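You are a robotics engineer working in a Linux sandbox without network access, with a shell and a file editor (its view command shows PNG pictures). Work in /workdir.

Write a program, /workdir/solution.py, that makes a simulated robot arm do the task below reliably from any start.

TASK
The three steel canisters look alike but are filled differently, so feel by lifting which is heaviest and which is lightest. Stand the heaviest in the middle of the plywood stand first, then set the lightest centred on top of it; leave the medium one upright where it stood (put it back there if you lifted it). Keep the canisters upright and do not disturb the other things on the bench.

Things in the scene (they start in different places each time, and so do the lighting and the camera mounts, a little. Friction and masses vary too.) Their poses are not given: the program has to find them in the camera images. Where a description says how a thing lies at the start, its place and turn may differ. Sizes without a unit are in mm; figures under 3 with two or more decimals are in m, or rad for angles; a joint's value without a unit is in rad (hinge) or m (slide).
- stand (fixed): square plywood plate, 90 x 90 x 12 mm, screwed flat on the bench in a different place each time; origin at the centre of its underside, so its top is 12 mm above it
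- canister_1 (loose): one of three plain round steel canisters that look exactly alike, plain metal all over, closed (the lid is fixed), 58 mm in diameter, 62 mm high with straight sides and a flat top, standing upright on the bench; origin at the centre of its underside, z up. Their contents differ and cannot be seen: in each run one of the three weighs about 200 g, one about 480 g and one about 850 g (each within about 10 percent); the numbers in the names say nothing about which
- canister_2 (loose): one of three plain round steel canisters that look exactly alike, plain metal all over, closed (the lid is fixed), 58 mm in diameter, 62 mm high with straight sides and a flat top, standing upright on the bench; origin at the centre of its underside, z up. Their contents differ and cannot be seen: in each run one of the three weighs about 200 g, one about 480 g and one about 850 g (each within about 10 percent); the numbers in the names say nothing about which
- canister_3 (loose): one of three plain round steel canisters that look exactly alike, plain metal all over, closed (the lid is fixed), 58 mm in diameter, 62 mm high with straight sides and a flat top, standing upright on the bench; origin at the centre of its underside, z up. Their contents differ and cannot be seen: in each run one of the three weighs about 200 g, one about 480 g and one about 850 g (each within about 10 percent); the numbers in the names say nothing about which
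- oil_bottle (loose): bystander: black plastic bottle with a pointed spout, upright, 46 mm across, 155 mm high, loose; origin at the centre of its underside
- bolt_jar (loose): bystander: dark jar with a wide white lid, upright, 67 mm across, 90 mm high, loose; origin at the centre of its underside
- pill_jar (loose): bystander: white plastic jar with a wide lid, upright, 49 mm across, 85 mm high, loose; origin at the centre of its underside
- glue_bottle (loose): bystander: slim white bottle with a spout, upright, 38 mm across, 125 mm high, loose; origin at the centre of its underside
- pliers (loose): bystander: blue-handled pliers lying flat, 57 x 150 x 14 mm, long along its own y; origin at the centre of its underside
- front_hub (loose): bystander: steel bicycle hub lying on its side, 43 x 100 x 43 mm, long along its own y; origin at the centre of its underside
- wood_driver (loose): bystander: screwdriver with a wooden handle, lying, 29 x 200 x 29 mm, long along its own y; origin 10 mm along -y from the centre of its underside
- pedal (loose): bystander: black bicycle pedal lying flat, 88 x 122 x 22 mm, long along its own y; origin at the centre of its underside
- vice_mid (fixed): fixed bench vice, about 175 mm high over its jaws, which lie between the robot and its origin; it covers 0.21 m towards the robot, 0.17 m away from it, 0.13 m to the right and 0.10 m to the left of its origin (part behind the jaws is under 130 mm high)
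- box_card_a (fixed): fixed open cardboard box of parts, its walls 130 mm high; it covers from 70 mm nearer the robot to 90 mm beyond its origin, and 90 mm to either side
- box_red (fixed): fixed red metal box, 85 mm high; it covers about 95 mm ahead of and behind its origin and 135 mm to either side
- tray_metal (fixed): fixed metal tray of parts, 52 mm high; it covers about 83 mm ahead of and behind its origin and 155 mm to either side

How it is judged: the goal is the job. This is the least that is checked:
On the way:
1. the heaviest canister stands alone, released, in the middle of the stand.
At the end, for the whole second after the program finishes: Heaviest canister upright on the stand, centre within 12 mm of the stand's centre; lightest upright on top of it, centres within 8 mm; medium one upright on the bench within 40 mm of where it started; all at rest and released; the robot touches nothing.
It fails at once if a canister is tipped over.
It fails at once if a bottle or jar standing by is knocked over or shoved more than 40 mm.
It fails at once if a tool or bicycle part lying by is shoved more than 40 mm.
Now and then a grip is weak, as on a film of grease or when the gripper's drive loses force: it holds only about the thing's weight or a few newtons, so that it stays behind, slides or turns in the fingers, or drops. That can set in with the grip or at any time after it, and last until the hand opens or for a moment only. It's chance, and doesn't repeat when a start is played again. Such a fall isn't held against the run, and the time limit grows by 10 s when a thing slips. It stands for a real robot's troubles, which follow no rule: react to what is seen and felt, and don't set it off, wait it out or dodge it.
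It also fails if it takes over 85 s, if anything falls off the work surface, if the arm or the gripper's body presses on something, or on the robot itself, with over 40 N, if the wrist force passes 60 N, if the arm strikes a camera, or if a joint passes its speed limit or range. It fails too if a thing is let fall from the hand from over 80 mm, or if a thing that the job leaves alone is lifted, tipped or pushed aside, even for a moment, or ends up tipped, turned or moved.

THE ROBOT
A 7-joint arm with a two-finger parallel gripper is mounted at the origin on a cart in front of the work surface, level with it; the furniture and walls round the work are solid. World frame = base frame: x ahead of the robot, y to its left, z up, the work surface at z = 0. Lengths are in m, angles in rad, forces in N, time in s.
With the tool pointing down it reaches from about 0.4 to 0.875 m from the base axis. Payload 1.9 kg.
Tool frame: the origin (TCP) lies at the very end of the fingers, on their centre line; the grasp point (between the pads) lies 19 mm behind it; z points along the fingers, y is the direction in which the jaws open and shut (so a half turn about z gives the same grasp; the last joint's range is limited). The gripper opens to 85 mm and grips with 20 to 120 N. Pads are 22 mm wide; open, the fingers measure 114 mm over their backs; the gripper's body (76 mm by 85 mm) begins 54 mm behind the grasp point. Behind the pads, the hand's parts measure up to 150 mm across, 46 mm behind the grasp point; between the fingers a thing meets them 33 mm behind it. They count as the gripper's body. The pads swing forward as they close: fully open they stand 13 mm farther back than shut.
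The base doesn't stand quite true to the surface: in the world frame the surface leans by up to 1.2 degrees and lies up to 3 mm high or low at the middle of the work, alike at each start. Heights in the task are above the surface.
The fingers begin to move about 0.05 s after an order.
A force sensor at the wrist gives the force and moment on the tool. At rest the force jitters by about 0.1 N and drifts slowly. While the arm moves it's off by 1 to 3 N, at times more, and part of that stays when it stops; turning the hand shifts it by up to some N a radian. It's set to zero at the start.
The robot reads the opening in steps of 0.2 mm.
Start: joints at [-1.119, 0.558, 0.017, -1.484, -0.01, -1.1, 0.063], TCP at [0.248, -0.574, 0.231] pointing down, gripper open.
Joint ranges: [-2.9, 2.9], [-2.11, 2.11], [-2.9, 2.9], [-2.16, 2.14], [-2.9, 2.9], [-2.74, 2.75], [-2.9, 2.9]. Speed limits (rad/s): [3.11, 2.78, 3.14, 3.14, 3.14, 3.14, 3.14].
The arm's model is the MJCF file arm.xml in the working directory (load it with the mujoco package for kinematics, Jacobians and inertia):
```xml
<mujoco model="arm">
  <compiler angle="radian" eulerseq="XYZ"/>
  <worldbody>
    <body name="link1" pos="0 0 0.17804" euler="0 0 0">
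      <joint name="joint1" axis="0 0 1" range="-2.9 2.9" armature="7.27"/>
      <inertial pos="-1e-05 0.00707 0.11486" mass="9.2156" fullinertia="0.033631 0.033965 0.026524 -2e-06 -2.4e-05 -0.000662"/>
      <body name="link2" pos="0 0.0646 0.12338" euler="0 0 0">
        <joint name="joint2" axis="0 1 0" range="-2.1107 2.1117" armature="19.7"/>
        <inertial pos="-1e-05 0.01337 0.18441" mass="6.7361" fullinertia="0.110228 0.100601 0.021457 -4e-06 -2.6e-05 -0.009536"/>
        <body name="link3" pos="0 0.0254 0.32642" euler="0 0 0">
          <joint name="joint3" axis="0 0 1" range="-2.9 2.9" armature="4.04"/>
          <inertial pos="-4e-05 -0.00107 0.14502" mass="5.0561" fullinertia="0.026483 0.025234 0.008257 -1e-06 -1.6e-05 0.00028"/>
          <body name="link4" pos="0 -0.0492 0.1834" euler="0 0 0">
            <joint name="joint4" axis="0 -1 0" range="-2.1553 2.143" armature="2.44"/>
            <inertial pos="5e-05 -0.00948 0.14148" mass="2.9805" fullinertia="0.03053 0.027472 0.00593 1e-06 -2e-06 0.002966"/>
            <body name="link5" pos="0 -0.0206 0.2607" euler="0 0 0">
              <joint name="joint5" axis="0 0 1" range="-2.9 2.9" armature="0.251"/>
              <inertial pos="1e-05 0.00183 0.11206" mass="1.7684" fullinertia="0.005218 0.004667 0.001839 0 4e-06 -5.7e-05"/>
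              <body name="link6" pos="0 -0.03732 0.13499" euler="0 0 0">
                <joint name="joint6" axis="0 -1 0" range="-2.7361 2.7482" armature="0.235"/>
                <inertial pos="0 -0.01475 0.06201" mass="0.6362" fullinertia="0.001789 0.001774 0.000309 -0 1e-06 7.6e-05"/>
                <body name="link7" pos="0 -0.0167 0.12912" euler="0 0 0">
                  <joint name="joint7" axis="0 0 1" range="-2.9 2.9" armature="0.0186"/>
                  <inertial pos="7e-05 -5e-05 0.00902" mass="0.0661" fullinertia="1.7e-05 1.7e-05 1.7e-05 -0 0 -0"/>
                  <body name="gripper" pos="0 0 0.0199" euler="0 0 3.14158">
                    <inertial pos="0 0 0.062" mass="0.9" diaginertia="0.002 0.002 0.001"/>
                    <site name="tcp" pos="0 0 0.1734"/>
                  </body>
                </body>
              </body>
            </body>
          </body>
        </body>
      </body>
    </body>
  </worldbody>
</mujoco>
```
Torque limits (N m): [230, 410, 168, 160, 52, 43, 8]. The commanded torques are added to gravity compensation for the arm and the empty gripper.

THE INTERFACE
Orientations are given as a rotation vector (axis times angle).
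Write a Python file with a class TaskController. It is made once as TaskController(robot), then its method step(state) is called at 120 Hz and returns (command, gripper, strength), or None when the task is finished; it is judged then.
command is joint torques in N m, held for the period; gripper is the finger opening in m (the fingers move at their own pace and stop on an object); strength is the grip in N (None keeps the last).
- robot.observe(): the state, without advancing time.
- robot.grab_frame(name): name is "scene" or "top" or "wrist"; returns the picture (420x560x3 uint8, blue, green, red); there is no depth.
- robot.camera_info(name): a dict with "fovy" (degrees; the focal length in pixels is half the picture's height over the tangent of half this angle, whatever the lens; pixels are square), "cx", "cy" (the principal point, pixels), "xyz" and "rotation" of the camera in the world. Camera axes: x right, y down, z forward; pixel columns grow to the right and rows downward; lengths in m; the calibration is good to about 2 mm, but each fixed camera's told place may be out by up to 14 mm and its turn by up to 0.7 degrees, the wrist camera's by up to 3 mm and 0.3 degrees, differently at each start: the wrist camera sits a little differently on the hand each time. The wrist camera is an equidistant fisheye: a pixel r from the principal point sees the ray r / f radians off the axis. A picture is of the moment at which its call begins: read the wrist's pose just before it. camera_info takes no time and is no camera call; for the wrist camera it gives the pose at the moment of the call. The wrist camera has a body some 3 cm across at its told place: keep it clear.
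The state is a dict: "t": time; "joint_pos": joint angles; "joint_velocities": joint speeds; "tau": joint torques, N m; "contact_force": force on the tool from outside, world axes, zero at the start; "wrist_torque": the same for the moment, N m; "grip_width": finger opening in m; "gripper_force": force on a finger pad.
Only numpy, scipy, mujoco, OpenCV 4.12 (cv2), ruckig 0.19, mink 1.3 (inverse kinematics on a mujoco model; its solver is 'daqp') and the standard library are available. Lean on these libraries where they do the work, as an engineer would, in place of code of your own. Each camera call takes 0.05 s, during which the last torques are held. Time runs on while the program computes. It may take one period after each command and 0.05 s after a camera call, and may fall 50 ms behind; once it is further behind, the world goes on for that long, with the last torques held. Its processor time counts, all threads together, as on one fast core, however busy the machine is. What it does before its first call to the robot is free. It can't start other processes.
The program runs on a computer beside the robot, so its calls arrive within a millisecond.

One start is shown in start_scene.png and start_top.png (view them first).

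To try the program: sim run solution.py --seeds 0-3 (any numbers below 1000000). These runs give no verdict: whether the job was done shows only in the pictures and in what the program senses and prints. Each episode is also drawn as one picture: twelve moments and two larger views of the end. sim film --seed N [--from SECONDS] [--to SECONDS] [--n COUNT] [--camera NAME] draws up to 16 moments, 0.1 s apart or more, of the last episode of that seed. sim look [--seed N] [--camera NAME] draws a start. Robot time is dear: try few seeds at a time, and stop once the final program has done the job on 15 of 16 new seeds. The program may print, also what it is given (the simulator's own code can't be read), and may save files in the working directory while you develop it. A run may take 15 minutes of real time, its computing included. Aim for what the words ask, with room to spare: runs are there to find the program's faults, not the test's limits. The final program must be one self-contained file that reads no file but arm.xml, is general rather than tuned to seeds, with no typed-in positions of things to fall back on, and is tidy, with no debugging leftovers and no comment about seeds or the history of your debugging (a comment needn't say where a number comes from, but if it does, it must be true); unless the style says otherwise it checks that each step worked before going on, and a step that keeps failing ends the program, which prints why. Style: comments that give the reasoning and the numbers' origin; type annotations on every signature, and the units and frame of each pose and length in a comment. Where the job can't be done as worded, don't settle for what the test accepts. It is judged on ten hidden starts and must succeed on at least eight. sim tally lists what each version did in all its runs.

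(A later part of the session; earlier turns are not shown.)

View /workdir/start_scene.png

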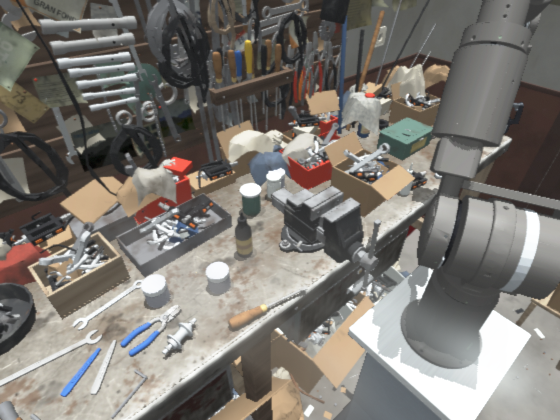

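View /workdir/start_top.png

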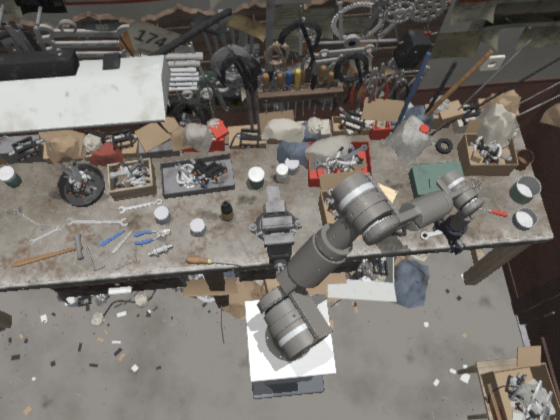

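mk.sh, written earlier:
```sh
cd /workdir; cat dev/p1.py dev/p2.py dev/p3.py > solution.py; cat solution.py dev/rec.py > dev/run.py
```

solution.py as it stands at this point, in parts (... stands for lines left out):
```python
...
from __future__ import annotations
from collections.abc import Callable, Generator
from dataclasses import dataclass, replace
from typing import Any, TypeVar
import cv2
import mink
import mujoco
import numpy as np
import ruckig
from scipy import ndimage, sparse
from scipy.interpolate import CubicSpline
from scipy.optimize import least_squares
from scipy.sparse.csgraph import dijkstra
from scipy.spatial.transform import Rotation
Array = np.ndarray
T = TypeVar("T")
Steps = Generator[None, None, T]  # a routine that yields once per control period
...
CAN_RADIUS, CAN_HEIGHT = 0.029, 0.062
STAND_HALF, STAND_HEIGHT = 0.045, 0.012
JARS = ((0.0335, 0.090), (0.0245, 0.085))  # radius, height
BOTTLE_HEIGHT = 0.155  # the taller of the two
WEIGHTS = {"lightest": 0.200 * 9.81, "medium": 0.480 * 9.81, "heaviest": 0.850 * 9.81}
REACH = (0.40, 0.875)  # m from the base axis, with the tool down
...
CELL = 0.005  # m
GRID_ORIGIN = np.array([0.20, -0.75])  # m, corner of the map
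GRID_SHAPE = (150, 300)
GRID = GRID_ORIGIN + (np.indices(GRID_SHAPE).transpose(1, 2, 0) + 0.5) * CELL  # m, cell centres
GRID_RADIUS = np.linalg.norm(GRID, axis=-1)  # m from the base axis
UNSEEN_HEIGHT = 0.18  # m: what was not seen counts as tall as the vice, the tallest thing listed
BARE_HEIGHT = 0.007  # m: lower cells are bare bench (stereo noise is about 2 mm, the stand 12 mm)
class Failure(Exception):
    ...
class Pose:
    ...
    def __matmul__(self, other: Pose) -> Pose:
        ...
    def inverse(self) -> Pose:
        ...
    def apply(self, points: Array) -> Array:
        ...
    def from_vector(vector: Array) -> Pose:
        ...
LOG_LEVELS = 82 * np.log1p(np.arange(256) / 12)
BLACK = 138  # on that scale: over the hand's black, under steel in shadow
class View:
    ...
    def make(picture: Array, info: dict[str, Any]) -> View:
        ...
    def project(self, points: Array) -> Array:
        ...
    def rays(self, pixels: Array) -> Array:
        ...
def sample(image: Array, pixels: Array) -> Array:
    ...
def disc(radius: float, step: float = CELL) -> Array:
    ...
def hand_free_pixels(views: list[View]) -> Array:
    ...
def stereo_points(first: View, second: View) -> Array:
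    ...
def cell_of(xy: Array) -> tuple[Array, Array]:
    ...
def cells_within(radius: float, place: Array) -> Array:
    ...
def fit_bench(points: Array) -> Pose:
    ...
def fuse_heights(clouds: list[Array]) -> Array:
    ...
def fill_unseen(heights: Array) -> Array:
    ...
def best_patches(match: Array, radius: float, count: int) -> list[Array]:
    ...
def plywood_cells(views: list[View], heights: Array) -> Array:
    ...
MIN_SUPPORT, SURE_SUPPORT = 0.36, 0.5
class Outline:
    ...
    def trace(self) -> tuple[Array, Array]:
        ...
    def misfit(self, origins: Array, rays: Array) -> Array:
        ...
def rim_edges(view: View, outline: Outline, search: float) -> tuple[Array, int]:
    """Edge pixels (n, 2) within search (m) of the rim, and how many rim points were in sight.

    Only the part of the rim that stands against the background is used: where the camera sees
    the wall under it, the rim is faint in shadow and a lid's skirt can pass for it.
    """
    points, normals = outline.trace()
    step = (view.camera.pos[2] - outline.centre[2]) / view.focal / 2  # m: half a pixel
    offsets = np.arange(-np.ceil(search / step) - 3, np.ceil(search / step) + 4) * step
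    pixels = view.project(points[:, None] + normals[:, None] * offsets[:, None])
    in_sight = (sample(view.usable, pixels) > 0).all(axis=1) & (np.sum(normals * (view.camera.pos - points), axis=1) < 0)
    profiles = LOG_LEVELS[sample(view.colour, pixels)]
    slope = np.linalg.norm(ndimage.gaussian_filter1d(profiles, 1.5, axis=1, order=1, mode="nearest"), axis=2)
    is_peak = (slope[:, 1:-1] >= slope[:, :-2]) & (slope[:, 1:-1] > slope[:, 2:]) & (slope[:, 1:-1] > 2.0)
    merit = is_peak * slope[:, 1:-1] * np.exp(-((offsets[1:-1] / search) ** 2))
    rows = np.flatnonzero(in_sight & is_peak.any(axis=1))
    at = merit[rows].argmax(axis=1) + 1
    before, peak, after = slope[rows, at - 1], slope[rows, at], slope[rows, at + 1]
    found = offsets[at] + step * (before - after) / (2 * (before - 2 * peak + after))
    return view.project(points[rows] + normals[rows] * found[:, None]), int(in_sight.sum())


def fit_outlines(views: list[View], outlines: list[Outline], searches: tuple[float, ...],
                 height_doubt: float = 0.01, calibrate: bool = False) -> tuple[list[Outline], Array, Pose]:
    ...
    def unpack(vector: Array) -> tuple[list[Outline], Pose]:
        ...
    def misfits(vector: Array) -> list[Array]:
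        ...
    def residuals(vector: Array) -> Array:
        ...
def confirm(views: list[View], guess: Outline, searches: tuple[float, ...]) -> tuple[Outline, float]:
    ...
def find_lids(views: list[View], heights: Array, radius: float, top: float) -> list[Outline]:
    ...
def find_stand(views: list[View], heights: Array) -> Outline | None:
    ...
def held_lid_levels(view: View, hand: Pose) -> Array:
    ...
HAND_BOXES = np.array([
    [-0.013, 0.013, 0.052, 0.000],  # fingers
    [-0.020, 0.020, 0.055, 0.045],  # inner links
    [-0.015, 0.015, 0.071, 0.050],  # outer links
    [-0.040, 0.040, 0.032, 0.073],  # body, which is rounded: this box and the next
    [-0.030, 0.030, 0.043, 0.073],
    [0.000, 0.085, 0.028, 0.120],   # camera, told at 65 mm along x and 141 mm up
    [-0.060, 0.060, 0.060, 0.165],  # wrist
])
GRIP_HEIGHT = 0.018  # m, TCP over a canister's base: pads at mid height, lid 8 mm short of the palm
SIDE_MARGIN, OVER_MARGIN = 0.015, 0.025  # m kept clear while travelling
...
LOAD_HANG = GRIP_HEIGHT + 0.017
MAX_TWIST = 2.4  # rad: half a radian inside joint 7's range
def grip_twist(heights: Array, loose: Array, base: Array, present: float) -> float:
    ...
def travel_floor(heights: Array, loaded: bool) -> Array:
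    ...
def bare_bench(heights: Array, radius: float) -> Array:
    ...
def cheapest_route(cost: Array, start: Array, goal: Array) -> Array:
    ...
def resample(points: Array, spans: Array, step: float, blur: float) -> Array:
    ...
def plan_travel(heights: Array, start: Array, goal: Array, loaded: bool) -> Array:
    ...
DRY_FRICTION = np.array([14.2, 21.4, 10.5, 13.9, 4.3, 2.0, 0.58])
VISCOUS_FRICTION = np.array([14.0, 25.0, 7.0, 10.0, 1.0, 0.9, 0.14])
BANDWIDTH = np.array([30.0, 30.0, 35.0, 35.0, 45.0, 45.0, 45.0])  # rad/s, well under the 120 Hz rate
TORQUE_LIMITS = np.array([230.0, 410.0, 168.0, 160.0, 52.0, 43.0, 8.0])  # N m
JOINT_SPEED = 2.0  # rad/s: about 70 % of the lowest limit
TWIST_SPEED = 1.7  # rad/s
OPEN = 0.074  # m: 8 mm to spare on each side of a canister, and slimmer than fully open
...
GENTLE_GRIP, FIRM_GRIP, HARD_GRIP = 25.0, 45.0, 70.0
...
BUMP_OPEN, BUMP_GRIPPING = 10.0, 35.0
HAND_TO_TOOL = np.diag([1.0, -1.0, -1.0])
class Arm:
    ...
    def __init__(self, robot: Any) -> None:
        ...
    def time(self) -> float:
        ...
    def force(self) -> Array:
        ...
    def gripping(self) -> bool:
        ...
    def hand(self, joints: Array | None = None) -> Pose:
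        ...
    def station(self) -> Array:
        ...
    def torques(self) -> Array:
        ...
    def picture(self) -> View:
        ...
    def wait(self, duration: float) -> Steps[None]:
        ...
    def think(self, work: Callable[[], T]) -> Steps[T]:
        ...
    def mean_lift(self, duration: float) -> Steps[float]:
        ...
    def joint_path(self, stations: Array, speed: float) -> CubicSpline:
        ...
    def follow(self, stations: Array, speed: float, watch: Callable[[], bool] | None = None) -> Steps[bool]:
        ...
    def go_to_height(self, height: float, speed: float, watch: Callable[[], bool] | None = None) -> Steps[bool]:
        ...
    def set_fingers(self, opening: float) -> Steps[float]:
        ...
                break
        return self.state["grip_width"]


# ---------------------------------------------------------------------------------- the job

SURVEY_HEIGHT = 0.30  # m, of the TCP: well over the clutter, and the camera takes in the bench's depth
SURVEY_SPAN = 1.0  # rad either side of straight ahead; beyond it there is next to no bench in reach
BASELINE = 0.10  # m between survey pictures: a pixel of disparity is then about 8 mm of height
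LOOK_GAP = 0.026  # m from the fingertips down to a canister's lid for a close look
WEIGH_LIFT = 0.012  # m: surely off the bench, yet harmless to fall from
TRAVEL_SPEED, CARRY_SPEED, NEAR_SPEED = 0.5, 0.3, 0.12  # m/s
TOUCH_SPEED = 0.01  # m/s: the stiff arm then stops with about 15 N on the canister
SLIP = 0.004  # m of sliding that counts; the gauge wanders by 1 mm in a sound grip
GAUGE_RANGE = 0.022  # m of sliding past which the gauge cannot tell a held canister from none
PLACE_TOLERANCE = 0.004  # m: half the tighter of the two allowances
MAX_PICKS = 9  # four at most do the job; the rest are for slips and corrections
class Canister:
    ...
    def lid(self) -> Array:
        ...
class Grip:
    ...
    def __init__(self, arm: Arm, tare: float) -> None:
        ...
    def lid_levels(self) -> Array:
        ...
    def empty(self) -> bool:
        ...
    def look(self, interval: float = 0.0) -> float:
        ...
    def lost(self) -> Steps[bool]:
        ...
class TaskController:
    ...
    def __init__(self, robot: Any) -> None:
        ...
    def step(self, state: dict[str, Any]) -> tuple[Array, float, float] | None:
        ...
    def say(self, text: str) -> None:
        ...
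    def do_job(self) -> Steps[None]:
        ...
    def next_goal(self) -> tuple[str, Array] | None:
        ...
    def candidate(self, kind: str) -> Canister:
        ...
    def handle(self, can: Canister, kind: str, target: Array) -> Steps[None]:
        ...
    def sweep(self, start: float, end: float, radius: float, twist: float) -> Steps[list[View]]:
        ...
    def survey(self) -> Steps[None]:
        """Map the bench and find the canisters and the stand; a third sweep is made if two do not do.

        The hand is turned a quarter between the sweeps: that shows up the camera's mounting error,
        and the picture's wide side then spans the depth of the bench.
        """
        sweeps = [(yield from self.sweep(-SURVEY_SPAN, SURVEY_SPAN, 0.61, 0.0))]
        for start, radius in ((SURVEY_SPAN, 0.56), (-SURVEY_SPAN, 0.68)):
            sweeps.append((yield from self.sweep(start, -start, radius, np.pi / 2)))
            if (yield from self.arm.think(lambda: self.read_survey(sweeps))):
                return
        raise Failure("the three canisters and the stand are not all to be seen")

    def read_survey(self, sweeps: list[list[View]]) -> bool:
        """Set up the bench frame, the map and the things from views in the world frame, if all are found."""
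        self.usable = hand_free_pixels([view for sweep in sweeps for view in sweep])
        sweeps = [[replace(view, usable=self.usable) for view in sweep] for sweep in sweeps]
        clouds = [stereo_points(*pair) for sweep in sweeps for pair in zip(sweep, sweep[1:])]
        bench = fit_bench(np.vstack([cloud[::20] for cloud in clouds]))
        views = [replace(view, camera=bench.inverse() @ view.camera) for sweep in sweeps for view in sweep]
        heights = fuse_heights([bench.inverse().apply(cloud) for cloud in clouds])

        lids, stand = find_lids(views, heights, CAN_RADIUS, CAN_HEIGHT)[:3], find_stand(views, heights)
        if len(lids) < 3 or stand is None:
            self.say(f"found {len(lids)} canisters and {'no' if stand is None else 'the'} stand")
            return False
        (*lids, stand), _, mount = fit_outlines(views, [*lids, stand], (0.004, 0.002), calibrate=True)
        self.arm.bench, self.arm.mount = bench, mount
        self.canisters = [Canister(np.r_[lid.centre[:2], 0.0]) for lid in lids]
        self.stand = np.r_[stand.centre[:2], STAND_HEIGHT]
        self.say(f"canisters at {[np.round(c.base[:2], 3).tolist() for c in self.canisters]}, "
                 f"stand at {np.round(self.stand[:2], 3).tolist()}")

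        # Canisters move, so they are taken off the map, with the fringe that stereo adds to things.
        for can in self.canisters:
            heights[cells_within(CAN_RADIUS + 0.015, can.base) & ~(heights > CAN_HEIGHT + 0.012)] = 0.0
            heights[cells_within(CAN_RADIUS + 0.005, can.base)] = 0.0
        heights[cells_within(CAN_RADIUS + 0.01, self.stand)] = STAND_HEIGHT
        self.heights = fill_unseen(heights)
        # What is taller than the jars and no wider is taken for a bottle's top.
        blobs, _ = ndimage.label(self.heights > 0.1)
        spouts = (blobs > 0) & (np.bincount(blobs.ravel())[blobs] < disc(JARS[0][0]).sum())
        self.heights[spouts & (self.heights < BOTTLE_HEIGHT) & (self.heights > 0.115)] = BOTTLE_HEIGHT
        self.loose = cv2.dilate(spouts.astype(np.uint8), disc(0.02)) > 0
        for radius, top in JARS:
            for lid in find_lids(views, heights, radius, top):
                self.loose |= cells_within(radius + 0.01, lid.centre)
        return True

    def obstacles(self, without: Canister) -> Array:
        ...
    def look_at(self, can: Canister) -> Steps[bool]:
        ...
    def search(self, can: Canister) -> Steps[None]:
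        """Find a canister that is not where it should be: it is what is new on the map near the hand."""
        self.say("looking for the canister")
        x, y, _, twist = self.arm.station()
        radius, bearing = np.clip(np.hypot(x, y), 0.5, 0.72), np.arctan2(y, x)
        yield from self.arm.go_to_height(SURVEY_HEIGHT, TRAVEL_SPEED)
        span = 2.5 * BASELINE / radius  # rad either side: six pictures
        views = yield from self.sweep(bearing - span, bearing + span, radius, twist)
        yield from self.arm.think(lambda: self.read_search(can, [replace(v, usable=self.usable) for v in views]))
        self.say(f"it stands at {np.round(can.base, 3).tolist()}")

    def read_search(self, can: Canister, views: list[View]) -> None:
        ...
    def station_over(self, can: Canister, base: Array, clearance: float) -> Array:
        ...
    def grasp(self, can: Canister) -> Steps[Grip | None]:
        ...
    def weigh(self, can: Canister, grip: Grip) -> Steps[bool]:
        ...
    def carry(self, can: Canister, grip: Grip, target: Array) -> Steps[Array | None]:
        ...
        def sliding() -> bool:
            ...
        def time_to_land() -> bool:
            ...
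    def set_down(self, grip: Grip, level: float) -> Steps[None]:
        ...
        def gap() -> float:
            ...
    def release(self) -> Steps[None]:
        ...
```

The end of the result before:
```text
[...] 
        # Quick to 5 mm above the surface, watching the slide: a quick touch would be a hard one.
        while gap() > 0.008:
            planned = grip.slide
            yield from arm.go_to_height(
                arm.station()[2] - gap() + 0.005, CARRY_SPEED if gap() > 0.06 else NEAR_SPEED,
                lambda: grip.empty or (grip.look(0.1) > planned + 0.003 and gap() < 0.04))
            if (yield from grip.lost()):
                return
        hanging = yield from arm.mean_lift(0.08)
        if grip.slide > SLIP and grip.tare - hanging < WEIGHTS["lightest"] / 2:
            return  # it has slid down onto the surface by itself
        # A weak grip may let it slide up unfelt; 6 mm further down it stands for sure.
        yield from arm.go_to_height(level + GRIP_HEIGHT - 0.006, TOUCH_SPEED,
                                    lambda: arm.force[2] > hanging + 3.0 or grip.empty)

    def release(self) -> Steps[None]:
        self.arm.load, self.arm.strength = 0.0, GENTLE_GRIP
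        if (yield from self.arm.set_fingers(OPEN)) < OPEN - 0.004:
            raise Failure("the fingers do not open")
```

```bash
cd /workdir; python3 - <<'EOF'
def sub(f,a,b):
    s=open(f).read(); assert a in s,(f,a); open(f,'w').write(s.replace(a,b))
p1,p2,p3='dev/p1.py','dev/p2.py','dev/p3.py'
sub(p1,"    in_sight = (sample(view.usable, pixels) > 0).all(axis=1) & (np.sum(normals * (view.camera.pos - points), axis=1) < 0)\n",
"    faces_away = np.sum(normals * (view.camera.pos - points), axis=1) < 0\n    in_sight = faces_away & (sample(view.usable, pixels) > 0).all(axis=1)\n")
sub(p3,"        # What is taller than the jars and no wider is taken for a bottle's top.\n","        # What is taller than the jars and no wider is taken for a bottle; its tip gets the full height.\n")
sub(p3,"spouts & (self.heights < BOTTLE_HEIGHT) & (self.heights > 0.115)","spouts & (self.heights > 0.115)")
sub(p3,'''        radius, bearing = np.clip(np.hypot(x, y), 0.5, 0.72), np.arctan2(y, x)
        yield from self.arm.go_to_height(SURVEY_HEIGHT, TRAVEL_SPEED)
        span = 2.5 * BASELINE / radius  # rad either side: six pictures
''','''        radius = np.clip(np.hypot(x, y), 0.5, 0.72)  # m: easily reached at the survey's height
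        span = 2.5 * BASELINE / radius  # rad either side: six pictures
        limit = SURVEY_SPAN + 0.1 - span  # rad: swinging much further nears the camera beside the robot
        bearing = np.clip(np.arctan2(y, x), -limit, limit)
        yield from self.arm.go_to_height(SURVEY_HEIGHT, TRAVEL_SPEED)
''')
sub(p3,"beyond it there is next to no bench in reach","the pictures then take in all the bench in reach")
sub(p3,"a third sweep is made if two do not do.","a third sweep is made if two are not enough.")
EOF
sh dev/mk.sh; awk 'length>120' solution.py; sim run solution.py --seeds 100-103
```

```text
seed 100: ran (55.28 s, 1.18 s of it while the program computed)
  peaks (forces smoothed over 0.04 s; joint_speed as a share of its limit): {'wrist_N': 19.95, 'joint_speed': 0.53}
  printed:
     15.8 s: canisters at [[0.511, -0.439], [0.541, 0.122], [0.533, -0.114]], stand at [0.416, 0.298]
     22.2 s: 2.26 N: the lightest
     29.1 s: 5.32 N: the medium
     36.5 s: 8.65 N: the heaviest
     41.0 s: the heaviest stands 0.4 mm off centre
     46.5 s: 2.31 N: the lightest
     53.5 s: the lightest stands 0.6 mm off centre
     54.0 s: done
seed 101: ran (45.56 s, 1.51 s of it while the program computed)
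  peaks (forces smoothed over 0.04 s; joint_speed as a share of its limit): {'wrist_N': 17.36, 'joint_speed': 0.53}
  printed:
     15.8 s: canisters at [[0.436, 0.283], [0.694, 0.019], [0.543, 0.357]], stand at [0.532, -0.446]
     22.1 s: the canister slid 10 mm in the fingers on lifting
     25.5 s: 8.73 N: the heaviest
     31.6 s: the heaviest stands 0.8 mm off centre
     37.1 s: 2.00 N: the lightest
     43.8 s: the lightest stands 0.3 mm off centre
     44.3 s: done
seed 102: stopped at 26.95 s: the arm or the gripper's body pressed on something with over 40 N (gripper body on box_red_c4) (26.95 s, 1.19 s of it while the program computed)
  peaks (forces smoothed over 0.04 s; joint_speed as a share of its limit): {'wrist_N': 42.67, 'joint_speed': 0.53}
  printed:
     15.8 s: canisters at [[0.484, -0.522], [0.412, 0.394], [0.703, -0.088]], stand at [0.406, 0.2]
     21.8 s: 4.98 N: the medium
seed 103: ran (36.56 s, 1.26 s of it while the program computed)
  peaks (forces smoothed over 0.04 s; joint_speed as a share of its limit): {'wrist_N': 13.97, 'joint_speed': 0.53}
  printed:
     15.8 s: canisters at [[0.67, -0.085], [0.599, 0.107], [0.514, 0.213]], stand at [0.481, 0.38]
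     21.9 s: 8.79 N: the heaviest
     27.5 s: the heaviest stands 1.1 mm off centre
     30.7 s: 2.65 N: the lightest
     34.8 s: the lightest stands 0.7 mm off centre
     35.3 s: done
seed 100 drawn, picture: /workdir/pics/film_21_100.png
seed 101 drawn, picture: /workdir/pics/film_21_101.png
seed 102 drawn, picture: /workdir/pics/film_21_102.png
seed 103 drawn, picture: /workdir/pics/film_21_103.png
4 run
```

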